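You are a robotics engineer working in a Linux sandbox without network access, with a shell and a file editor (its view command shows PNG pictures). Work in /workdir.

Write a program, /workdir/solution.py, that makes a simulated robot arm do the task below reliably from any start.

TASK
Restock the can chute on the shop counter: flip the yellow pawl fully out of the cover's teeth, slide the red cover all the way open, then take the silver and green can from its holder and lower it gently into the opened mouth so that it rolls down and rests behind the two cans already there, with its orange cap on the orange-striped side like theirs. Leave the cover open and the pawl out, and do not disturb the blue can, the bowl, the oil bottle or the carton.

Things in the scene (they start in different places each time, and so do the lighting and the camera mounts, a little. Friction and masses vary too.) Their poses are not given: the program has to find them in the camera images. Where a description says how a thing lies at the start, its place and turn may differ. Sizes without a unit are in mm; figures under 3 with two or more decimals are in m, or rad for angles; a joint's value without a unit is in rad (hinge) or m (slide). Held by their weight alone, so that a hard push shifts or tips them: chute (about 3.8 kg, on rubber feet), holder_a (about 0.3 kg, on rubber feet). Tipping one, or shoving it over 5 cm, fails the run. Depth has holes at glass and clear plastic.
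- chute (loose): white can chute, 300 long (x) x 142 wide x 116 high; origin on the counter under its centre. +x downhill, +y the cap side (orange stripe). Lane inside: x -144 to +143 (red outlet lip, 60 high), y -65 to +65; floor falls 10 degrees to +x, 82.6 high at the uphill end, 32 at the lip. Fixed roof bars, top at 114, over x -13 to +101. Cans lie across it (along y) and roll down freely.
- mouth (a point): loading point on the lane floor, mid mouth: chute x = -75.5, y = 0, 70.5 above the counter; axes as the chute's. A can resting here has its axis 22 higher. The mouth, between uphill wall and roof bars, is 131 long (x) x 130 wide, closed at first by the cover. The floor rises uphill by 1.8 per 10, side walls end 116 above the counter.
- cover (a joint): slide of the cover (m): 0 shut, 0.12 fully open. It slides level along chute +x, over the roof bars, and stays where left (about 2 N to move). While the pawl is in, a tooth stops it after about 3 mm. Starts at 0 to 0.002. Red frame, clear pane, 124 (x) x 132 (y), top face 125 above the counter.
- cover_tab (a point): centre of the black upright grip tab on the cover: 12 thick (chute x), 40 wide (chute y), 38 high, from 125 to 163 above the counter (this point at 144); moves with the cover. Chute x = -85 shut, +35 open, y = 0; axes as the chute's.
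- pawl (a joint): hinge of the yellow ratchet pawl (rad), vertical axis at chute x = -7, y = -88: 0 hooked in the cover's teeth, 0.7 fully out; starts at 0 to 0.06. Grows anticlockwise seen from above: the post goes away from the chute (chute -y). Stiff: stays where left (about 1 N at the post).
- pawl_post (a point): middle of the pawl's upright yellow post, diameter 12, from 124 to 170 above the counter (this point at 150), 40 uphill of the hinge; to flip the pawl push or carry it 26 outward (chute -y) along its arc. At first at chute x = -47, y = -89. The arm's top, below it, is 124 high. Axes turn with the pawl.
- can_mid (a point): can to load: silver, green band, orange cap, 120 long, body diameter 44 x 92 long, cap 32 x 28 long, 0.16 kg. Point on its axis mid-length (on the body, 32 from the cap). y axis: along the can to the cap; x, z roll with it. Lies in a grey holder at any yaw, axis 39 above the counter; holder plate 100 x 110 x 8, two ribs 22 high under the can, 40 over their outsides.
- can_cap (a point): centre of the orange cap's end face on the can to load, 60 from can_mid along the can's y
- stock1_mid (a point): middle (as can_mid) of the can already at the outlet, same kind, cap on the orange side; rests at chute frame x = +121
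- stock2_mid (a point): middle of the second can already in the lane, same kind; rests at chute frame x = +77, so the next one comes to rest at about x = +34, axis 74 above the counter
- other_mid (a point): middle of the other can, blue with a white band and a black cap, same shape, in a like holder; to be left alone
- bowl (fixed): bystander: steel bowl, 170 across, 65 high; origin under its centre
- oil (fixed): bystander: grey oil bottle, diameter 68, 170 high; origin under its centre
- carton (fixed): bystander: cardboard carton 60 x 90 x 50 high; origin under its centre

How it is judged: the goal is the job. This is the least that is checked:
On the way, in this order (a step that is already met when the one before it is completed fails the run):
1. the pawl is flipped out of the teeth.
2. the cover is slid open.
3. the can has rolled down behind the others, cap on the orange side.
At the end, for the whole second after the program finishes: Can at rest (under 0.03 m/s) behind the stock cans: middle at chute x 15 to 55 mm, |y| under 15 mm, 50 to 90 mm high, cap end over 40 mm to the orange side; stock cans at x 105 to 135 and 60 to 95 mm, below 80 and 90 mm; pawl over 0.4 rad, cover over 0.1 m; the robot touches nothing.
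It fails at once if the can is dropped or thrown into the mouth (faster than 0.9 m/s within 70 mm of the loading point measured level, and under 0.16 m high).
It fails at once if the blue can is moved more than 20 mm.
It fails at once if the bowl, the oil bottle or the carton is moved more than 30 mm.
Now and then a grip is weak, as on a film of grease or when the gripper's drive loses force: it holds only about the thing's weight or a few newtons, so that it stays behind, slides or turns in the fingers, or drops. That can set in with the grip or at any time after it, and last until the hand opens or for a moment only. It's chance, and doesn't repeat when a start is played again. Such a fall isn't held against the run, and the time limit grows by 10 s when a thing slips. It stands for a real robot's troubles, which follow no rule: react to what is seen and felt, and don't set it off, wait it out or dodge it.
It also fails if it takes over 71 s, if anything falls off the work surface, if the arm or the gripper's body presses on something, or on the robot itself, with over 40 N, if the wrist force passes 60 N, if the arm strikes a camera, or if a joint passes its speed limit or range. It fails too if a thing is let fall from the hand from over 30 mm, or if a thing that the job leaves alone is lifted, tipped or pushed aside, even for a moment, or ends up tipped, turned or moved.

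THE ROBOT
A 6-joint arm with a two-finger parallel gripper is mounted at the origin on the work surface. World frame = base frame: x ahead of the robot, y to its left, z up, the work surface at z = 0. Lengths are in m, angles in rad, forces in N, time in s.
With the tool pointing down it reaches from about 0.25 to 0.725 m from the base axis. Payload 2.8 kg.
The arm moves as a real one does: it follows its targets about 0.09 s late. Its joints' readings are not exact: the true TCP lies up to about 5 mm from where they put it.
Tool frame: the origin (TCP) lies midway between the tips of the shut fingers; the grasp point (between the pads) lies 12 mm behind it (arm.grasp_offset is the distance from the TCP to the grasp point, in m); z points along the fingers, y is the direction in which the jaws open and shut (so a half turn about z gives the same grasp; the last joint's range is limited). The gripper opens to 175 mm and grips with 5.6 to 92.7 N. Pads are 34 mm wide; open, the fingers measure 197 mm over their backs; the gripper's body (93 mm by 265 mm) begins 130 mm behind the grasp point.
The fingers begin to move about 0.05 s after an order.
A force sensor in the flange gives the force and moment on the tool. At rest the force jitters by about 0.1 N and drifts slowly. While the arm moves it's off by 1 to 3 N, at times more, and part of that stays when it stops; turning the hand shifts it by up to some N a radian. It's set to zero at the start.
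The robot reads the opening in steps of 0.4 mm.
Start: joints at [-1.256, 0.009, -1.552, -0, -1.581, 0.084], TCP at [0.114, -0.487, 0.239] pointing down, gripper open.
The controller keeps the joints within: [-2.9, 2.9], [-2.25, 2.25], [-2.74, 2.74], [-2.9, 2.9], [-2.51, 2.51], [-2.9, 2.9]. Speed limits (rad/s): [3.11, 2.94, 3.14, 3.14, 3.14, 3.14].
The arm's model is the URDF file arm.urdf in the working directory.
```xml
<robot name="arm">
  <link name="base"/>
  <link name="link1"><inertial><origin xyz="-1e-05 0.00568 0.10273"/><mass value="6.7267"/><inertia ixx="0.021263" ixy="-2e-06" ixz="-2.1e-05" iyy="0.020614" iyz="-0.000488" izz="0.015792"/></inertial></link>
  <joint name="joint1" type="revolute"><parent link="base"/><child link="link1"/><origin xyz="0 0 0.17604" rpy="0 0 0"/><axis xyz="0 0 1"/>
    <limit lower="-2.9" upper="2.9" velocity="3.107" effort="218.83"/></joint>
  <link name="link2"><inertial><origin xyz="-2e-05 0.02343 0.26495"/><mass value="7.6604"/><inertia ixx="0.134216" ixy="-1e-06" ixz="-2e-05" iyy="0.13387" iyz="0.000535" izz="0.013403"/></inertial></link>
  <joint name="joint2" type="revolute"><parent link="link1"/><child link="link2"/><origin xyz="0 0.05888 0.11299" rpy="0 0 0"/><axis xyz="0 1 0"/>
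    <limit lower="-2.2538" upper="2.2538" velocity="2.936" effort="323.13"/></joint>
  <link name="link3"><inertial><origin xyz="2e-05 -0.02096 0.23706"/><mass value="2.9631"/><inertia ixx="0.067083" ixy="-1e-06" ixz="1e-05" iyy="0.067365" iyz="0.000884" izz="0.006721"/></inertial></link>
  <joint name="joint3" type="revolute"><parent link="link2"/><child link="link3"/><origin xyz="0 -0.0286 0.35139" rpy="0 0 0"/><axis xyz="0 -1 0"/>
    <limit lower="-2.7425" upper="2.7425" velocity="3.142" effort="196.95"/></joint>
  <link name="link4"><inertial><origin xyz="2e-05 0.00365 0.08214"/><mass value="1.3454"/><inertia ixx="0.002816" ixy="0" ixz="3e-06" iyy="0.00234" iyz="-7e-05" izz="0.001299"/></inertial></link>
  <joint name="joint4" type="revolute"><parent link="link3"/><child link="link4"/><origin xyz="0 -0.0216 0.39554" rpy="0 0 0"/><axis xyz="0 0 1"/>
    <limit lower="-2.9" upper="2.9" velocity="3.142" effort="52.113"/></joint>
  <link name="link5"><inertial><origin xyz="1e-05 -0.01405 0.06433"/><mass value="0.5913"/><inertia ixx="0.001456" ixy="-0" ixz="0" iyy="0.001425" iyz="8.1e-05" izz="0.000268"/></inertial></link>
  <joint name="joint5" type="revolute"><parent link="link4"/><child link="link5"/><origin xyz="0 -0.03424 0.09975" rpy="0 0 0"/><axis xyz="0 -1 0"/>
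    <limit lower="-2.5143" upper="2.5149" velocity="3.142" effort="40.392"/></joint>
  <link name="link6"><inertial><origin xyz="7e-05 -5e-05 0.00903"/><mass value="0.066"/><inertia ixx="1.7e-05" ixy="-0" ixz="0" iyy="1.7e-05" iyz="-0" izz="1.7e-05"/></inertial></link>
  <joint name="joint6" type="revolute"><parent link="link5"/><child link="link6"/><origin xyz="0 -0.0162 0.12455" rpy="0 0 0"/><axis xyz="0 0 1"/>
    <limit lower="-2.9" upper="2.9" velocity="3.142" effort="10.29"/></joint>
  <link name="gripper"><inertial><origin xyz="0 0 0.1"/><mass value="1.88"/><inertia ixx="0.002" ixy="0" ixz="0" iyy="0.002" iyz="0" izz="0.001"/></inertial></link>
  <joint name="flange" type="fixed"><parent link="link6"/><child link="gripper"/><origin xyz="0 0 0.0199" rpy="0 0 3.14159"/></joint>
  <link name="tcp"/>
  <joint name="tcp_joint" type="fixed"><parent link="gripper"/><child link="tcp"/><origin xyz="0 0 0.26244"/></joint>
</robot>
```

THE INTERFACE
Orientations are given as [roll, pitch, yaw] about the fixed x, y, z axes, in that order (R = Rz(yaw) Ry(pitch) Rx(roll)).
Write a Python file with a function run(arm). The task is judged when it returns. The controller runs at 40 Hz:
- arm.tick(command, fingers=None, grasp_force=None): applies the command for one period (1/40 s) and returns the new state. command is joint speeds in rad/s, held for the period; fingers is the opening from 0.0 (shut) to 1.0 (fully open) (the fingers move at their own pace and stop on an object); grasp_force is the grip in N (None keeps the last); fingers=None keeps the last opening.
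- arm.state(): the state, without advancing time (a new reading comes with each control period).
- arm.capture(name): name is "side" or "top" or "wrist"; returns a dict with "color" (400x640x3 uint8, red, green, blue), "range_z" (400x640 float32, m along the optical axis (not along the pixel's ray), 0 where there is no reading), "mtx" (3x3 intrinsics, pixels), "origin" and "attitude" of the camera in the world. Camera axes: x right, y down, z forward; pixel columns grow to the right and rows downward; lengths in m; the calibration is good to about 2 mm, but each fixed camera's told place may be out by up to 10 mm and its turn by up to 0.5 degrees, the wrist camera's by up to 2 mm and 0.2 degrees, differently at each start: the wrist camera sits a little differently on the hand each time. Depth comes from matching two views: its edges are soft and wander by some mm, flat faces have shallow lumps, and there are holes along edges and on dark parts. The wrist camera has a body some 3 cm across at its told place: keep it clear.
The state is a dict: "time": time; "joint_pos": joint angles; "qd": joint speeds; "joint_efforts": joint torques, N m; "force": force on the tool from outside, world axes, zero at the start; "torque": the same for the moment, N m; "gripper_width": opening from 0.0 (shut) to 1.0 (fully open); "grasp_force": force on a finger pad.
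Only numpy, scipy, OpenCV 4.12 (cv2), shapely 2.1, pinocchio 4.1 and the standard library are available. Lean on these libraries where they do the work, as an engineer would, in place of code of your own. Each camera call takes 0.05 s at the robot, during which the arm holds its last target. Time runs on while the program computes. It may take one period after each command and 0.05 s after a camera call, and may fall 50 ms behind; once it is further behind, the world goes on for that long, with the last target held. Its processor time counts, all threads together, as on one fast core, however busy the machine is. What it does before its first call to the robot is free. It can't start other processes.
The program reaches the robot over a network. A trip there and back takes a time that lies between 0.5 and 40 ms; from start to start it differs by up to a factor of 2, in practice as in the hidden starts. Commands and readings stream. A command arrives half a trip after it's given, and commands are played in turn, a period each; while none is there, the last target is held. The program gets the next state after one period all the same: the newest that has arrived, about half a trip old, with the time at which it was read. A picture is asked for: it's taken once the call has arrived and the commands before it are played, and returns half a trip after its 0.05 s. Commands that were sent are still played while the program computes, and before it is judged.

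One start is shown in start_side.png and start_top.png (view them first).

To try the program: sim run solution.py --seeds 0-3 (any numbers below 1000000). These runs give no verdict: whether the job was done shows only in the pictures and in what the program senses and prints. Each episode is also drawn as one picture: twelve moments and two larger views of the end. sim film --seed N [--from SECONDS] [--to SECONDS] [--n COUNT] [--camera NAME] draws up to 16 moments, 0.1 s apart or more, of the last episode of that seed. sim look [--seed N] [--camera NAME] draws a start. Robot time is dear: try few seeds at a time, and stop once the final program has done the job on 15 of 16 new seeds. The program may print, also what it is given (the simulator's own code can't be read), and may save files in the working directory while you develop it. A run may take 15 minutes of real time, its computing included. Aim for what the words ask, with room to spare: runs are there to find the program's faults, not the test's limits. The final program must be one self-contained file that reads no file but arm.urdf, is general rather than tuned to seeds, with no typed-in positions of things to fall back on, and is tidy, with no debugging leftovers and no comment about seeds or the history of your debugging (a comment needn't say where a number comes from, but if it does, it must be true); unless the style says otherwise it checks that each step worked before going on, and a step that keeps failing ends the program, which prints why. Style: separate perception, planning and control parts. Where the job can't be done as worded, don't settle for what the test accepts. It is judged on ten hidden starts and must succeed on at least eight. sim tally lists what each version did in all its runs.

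View /workdir/start_side.png

View /workdir/start_top.png

```bash
cd /workdir; ls -la; cat arm.urdf | head -60; sim --help; sim run --help; sim look --help; sim film --help; nproc; python3 -c "import matplotlib; print('mpl')"
```

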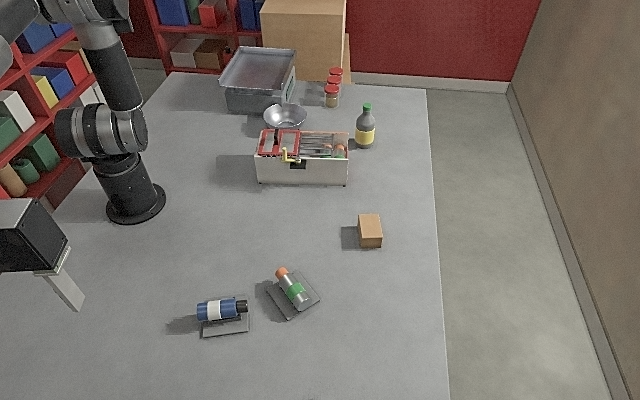

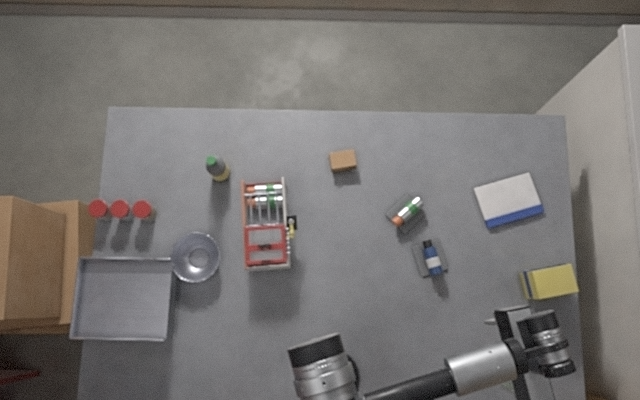

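```text
total 744
drwxr-xr-x  3 agent agent   4096 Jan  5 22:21 .
drwxr-xr-x 23 root  root    4096 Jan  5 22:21 ..
-rw-r--r--  1 agent agent   3052 Jan  1  1970 arm.urdf
drwxr-xr-x  2 agent agent   4096 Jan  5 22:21 pics
-rw-r--r--  1 agent agent 390380 Jan  1  1970 start_side.png
-rw-r--r--  1 agent agent 351344 Jan  1  1970 start_top.png
<robot name="arm">
  <link name="base"/>
  <link name="link1"><inertial><origin xyz="-1e-05 0.00568 0.10273"/><mass value="6.7267"/><inertia ixx="0.021263" ixy="-2e-06" ixz="-2.1e-05" iyy="0.020614" iyz="-0.000488" izz="0.015792"/></inertial></link>
  <joint name="joint1" type="revolute"><parent link="base"/><child link="link1"/><origin xyz="0 0 0.17604" rpy="0 0 0"/><axis xyz="0 0 1"/>
    <limit lower="-2.9" upper="2.9" velocity="3.107" effort="218.83"/></joint>
  <link name="link2"><inertial><origin xyz="-2e-05 0.02343 0.26495"/><mass value="7.6604"/><inertia ixx="0.134216" ixy="-1e-06" ixz="-2e-05" iyy="0.13387" iyz="0.000535" izz="0.013403"/></inertial></link>
  <joint name="joint2" type="revolute"><parent link="link1"/><child link="link2"/><origin xyz="0 0.05888 0.11299" rpy="0 0 0"/><axis xyz="0 1 0"/>
    <limit lower="-2.2538" upper="2.2538" velocity="2.936" effort="323.13"/></joint>
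  <link name="link3"><inertial><origin xyz="2e-05 -0.02096 0.23706"/><mass value="2.9631"/><inertia ixx="0.067083" ixy="-1e-06" ixz="1e-05" iyy="0.067365" iyz="0.000884" izz="0.006721"/></inertial></link>
  <joint name="joint3" type="revolute"><parent link="link2"/><child link="link3"/><origin xyz="0 -0.0286 0.35139" rpy="0 0 0"/><axis xyz="0 -1 0"/>
    <limit lower="-2.7425" upper="2.7425" velocity="3.142" effort="196.95"/></joint>
  <link name="link4"><inertial><origin xyz="2e-05 0.00365 0.08214"/><mass value="1.3454"/><inertia ixx="0.002816" ixy="0" ixz="3e-06" iyy="0.00234" iyz="-7e-05" izz="0.001299"/></inertial></link>
  <joint name="joint4" type="revolute"><parent link="link3"/><child link="link4"/><origin xyz="0 -0.0216 0.39554" rpy="0 0 0"/><axis xyz="0 0 1"/>
    <limit lower="-2.9" upper="2.9" velocity="3.142" effort="52.113"/></joint>
  <link name="link5"><inertial><origin xyz="1e-05 -0.01405 0.06433"/><mass value="0.5913"/><inertia ixx="0.001456" ixy="-0" ixz="0" iyy="0.001425" iyz="8.1e-05" izz="0.000268"/></inertial></link>
  <joint name="joint5" type="revolute"><parent link="link4"/><child link="link5"/><origin xyz="0 -0.03424 0.09975" rpy="0 0 0"/><axis xyz="0 -1 0"/>
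    <limit lower="-2.5143" upper="2.5149" velocity="3.142" effort="40.392"/></joint>
  <link name="link6"><inertial><origin xyz="7e-05 -5e-05 0.00903"/><mass value="0.066"/><inertia ixx="1.7e-05" ixy="-0" ixz="0" iyy="1.7e-05" iyz="-0" izz="1.7e-05"/></inertial></link>
  <joint name="joint6" type="revolute"><parent link="link5"/><child link="link6"/><origin xyz="0 -0.0162 0.12455" rpy="0 0 0"/><axis xyz="0 0 1"/>
    <limit lower="-2.9" upper="2.9" velocity="3.142" effort="10.29"/></joint>
  <link name="gripper"><inertial><origin xyz="0 0 0.1"/><mass value="1.88"/><inertia ixx="0.002" ixy="0" ixz="0" iyy="0.002" iyz="0" izz="0.001"/></inertial></link>
  <joint name="flange" type="fixed"><parent link="link6"/><child link="gripper"/><origin xyz="0 0 0.0199" rpy="0 0 3.14159"/></joint>
  <link name="tcp"/>
  <joint name="tcp_joint" type="fixed"><parent link="gripper"/><child link="tcp"/><origin xyz="0 0 0.26244"/></joint>
</robot>usage: sim [-h] {run,look,film,tally} ...

positional arguments:
  {run,look,film,tally}

options:
  -h, --help            show this help message and exit
usage: sim run [-h] [--seeds SEEDS] [--film] program

positional arguments:
  program

options:
  -h, --help     show this help message and exit
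  --seeds SEEDS
  --film
usage: sim look [-h] [--seed SEED] [--camera CAMERA]

options:
  -h, --help       show this help message and exit
  --seed SEED
  --camera CAMERA
usage: sim film [-h] [--seed SEED] [--from START] [--to STOP] [--n N]
                [--camera CAMERA]

options:
  -h, --help       show this help message and exit
  --seed SEED
  --from START
  --to STOP
  --n N
  --camera CAMERA
4
Traceback (most recent call last):
  File "<string>", line 1, in <module>
    import matplotlib; print('mpl')
    ^^^^^^^^^^^^^^^^^
ModuleNotFoundError: No module named 'matplotlib'
```

```bash
cd /workdir; for s in 1 2 3 4 5 6 7 8 9 10 11 12; do sim look --seed $s --camera top; done; sim look --seed 1 --camera wrist; ls pics
```

```text
picture: /workdir/pics/look_1.png
picture: /workdir/pics/look_2.png
picture: /workdir/pics/look_3.png
picture: /workdir/pics/look_4.png
picture: /workdir/pics/look_5.png
picture: /workdir/pics/look_6.png
picture: /workdir/pics/look_7.png
picture: /workdir/pics/look_8.png
picture: /workdir/pics/look_9.png
picture: /workdir/pics/look_10.png
picture: /workdir/pics/look_11.png
picture: /workdir/pics/look_12.png
picture: /workdir/pics/look_13.png
look_1.png
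look_10.png
look_11.png
look_12.png
look_13.png
look_2.png
look_3.png
look_4.png
look_5.png
look_6.png
look_7.png
look_8.png
look_9.png
```

```bash
cd /workdir; python3 -c "
import cv2,numpy as np
ims=[cv2.imread(f'pics/look_{i}.png') for i in range(1,13)]
print(ims[0].shape)
cv2.imwrite('m.png',np.vstack([np.hstack(ims[i:i+3]) for i in range(0,12,3)]))"
```

View /workdir/m.png

View /workdir/pics/look_13.png

```text
(400, 640, 3)
```

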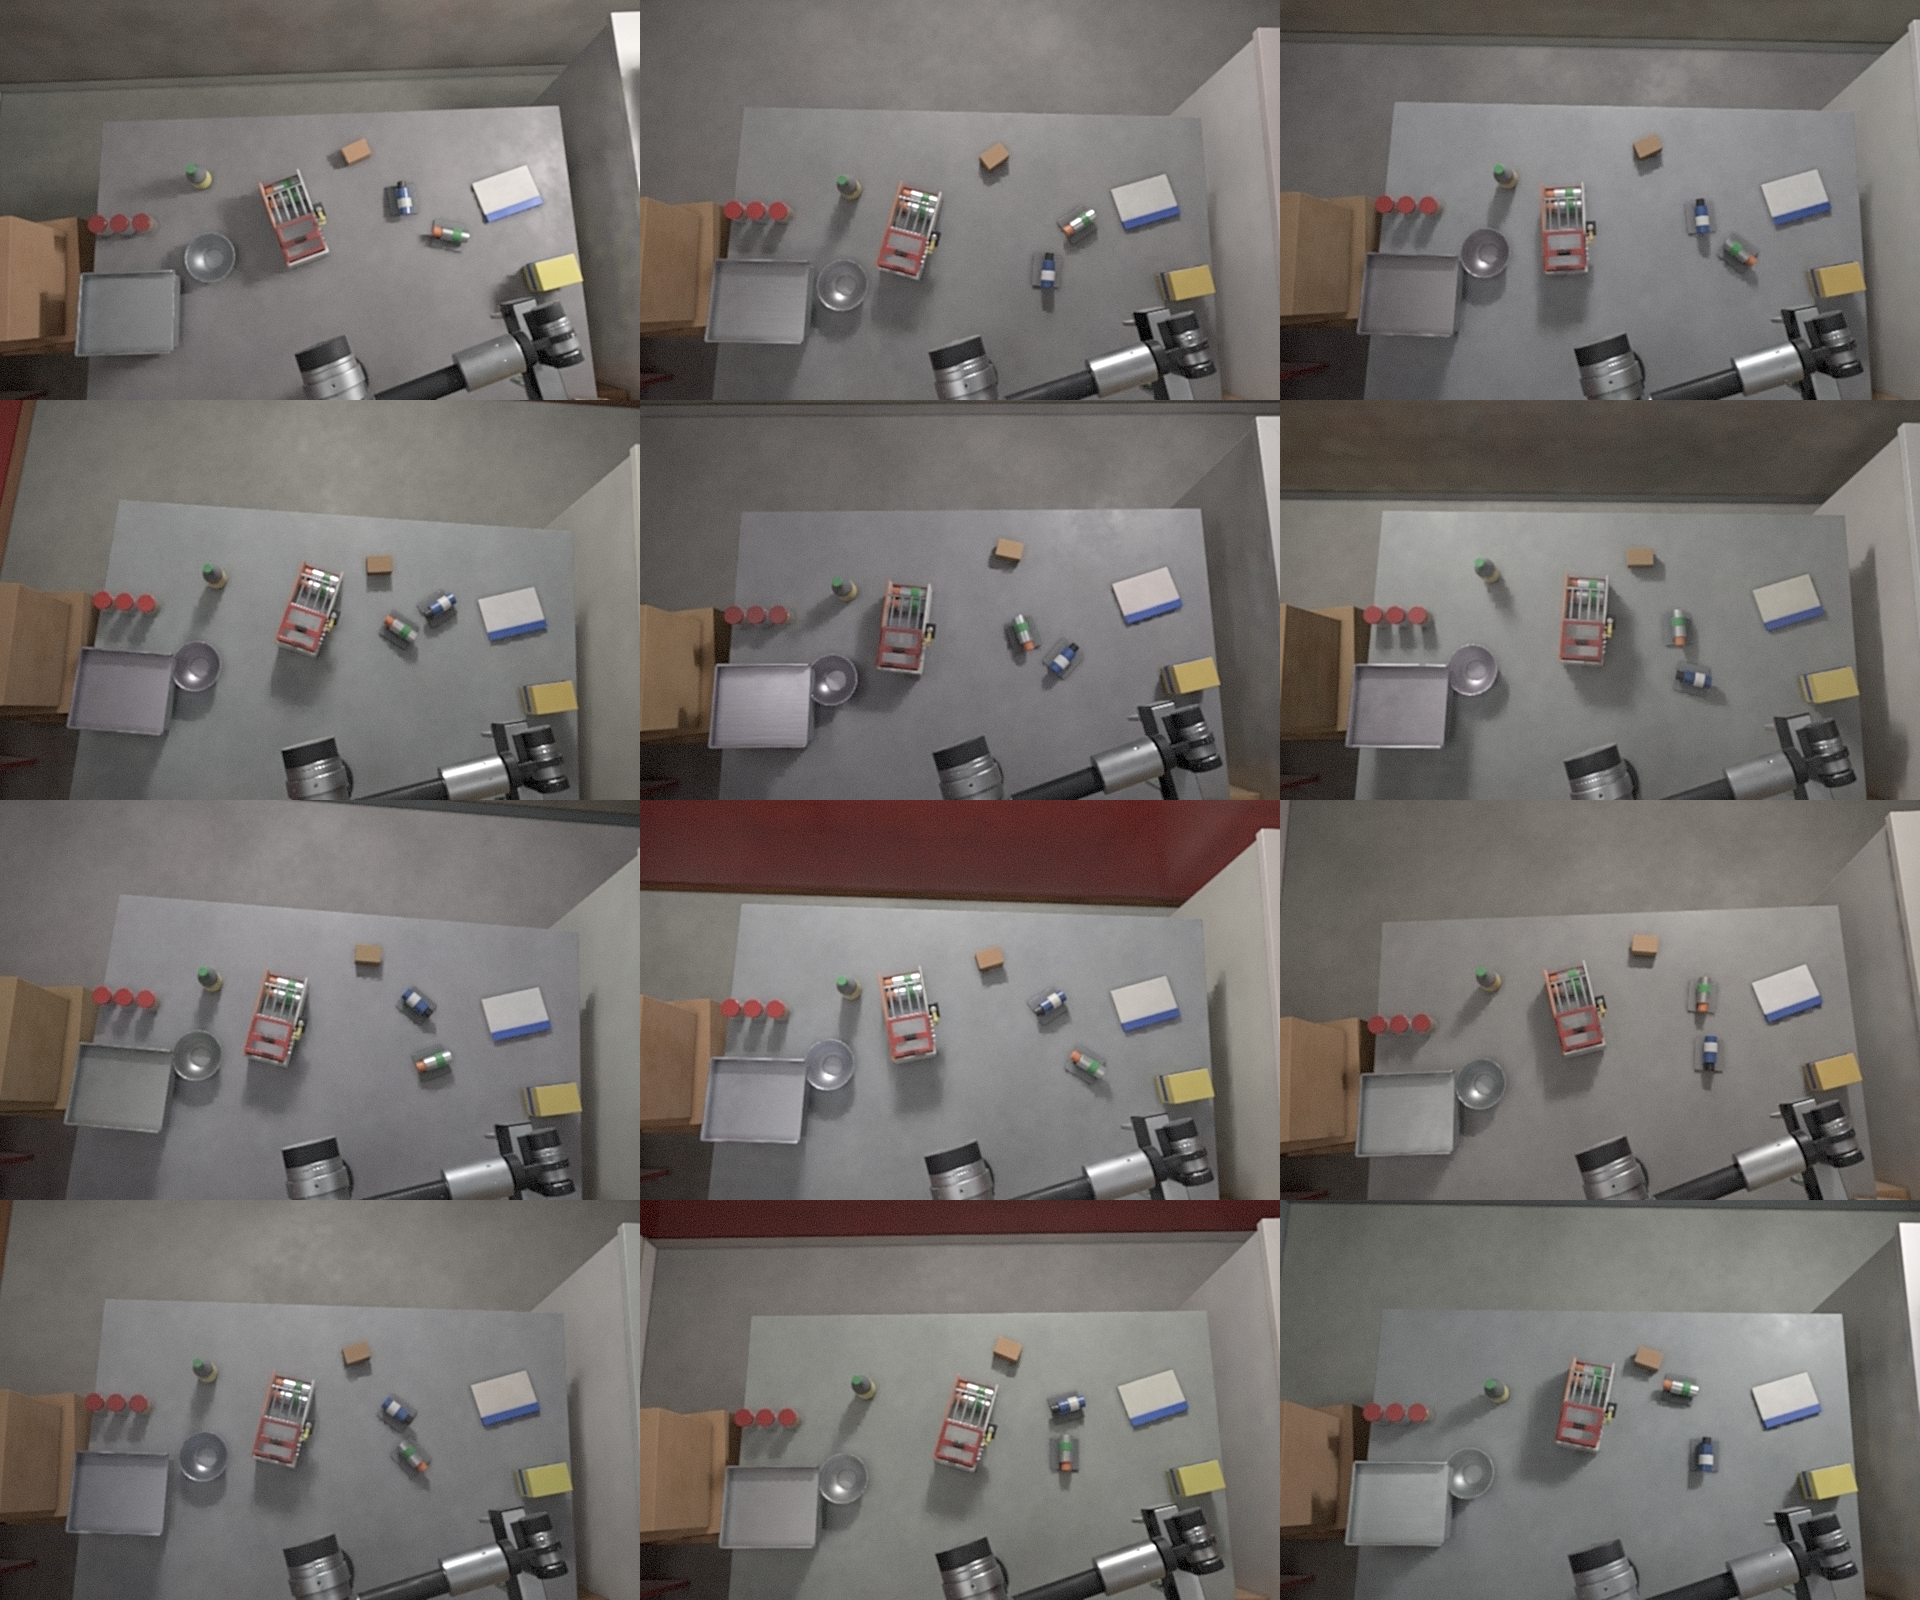

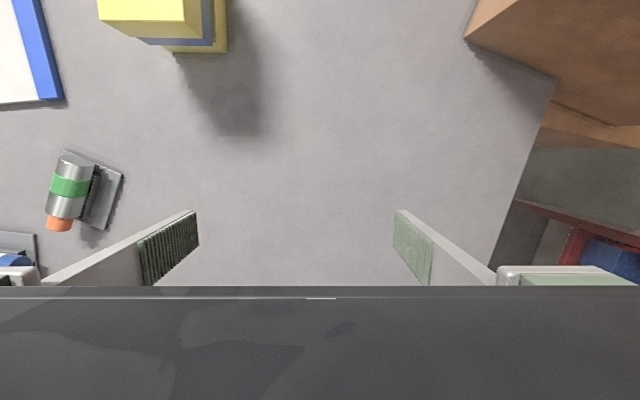

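```bash
cd /workdir; mkdir -p data; cat > probe0.py <<'E'
import numpy as np, pickle, pinocchio as pin
def run(arm):
    s=arm.state(); print(s, arm.grasp_offset, [a for a in dir(arm) if not a.startswith('_')])
    d={n:arm.capture(n) for n in ('side','top','wrist')}
    for n,c in d.items(): print(n,c['mtx'],c['origin'],c['attitude'],c.keys())
    d['state']=s
    pickle.dump(d,open('data/p0.pkl','wb'))
    m=pin.buildModelFromUrdf('arm.urdf'); dd=m.createData()
    pin.framesForwardKinematics(m,dd,np.array(s['joint_pos'])); T=dd.oMf[m.getFrameId('tcp')]
    print(T)
    c=d['wrist']; C=pin.SE3(pin.rpy.rpyToMatrix(np.array(c['attitude'])),np.array(c['origin']))
    print(T.inverse()*C)
    for i in range(70):
        s=arm.tick(np.zeros(6),0.0,20)
        if i%3==0: print(round(s['time'],3),s['gripper_width'],s['grasp_force'],np.round(s['force'],2))
    pickle.dump(arm.capture('wrist'),open('data/p0shut.pkl','wb'))
E
sim run probe0.py --seeds 1
```

```text
seed 1: ran (3.33 s)
  peaks (forces smoothed over 0.04 s; joint_speed as a share of its limit): {'wrist_N': 0.05, 'joint_speed': 0.0}
  printed:
    {'time': 0.0, 'joint_pos': array([-1.25639972e+00,  8.92330419e-03, -1.55300035e+00,  1.11123704e-04,
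           -1.58089518e+00,  8.36008154e-02]), 'qd': array([-0.0006015 ,  0.00043116, -0.00159761, -0.00014917,  0.00198351,
            0.00174721]), 'joint_efforts': array([ 2.95427735e-02, -3.36866511e+01,  2.56438355e+01, -1.56932094e+00,
           -7.08953365e-03,  2.66400574e-02]), 'force': array([0., 0., 0.]), 'torque': array([0.00779803, 0.00519839, 0.00293839]), 'grasp_force': 0.0, 'gripper_width': 1.0004287184177432} 0.0115 ['MotionError', 'capture', 'grasp_offset', 'state', 'tick']
    side [[392.33914571   0.         315.49358302]
     [  0.         392.33914571 191.53732356]
     [  0.           0.           1.        ]] [ 0.7021484  -0.76942123  0.93008224] [-2.3720477   0.02154769  0.13285489] dict_keys(['color', 'range_z', 'mtx', 'origin', 'attitude'])
    top [[516.92350709   0.         330.37663892]
     [  0.         516.92350709 204.50005954]
     [  0.           0.           1.        ]] [0.2275906  0.02133189 1.81013036] [-2.94351514  0.01068741 -1.60562898] dict_keys(['color', 'range_z', 'mtx', 'origin', 'attitude'])
    wrist [[280.69398548   0.         317.03218535]
     [  0.         280.69398548 201.61903804]
     [  0.           0.           1.        ]] [ 0.11428989 -0.56298059  0.47963058] [ 2.93277709e+00 -8.21318165e-04 -2.90952331e+00] dict_keys(['color', 'range_z', 'mtx', 'origin', 'attitude'])
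      R =
        0.228756    -0.973484 -0.000273515
       -0.973483    -0.228756   0.00120044
     -0.00123117 -8.34447e-06    -0.999999
      p =  0.114304 -0.486401  0.237905
    
      R =
      0.00126882    -0.978531    -0.206096
        0.999999   0.00107027   0.00107488
    -0.000831225    -0.206097     0.978531
      p = 0.0742478 0.0175298 -0.241817
    
    0.225 1.0004287184177432 0.0 [-0.09 -0.14 -0.19]
    0.3 0.9841945809991997 0.0 [-0.16 -0.15 -0.03]
    0.375 0.8989653595518464 0.0 [-0.13 -0.03 -0.18]
    0.45 0.7954727335086315 0.0 [ 0.   -0.01  0.3 ]
    0.525 0.6899508402880987 0.0 [ 0.24  0.01 -0.03]
    0.6 0.5803704127129301 0.0 [ 0.   -0.13  0.12]
    0.675 0.47281925231507943 0.0 [-0.25  0.02 -0.15]
    0.75 0.3632388247399108 0.0 [-0.01  0.33 -0.2 ]
    0.825 0.2556876643420601 0.0 [-0.04 -0.12 -0.01]
    0.9 0.1461072367668915 0.0 [-0.01 -0.08 -0.04]
    0.975 0.044643877900994625 0.0 [-0.02 -0.12 -0.21]
    1.05 0.00811706870927175 0.0 [ 0.08 -0.12 -0.07]
    1.125 0.0020292671773179376 0.0 [ 0.17  0.07 -0.08]
    1.2 0.0020292671773179376 0.0 [-0.17  0.08 -0.04]
    1.275 0.0020292671773179376 0.0 [-0.04 -0.02  0.12]
    1.35 0.0020292671773179376 0.0 [ 0.05 -0.19 -0.05]
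    1.425 0.0020292671773179376 0.0 [0.04 0.03 0.07]
    1.5 0.0020292671773179376 0.0 [-0.01 -0.26 -0.13]
    1.575 0.0020292671773179376 0.0 [ 0.14  0.02 -0.12]
    1.65 0.0020292671773179376 0.0 [-0.    0.13  0.11]
    1.725 0.0020292671773179376 0.0 [-0.04 -0.08  0.  ]
    1.8 0.0020292671773179376 0.0 [ 0.02 -0.15  0.26]
    1.875 0.0020292671773179376 0.0 [ 0.3  -0.04 -0.16]
    1.95 0.0020292671773179376 0.0 [ 0.07  0.07 -0.03]
seed 1 drawn, picture: /workdir/pics/film_1_1.png
1 run
```

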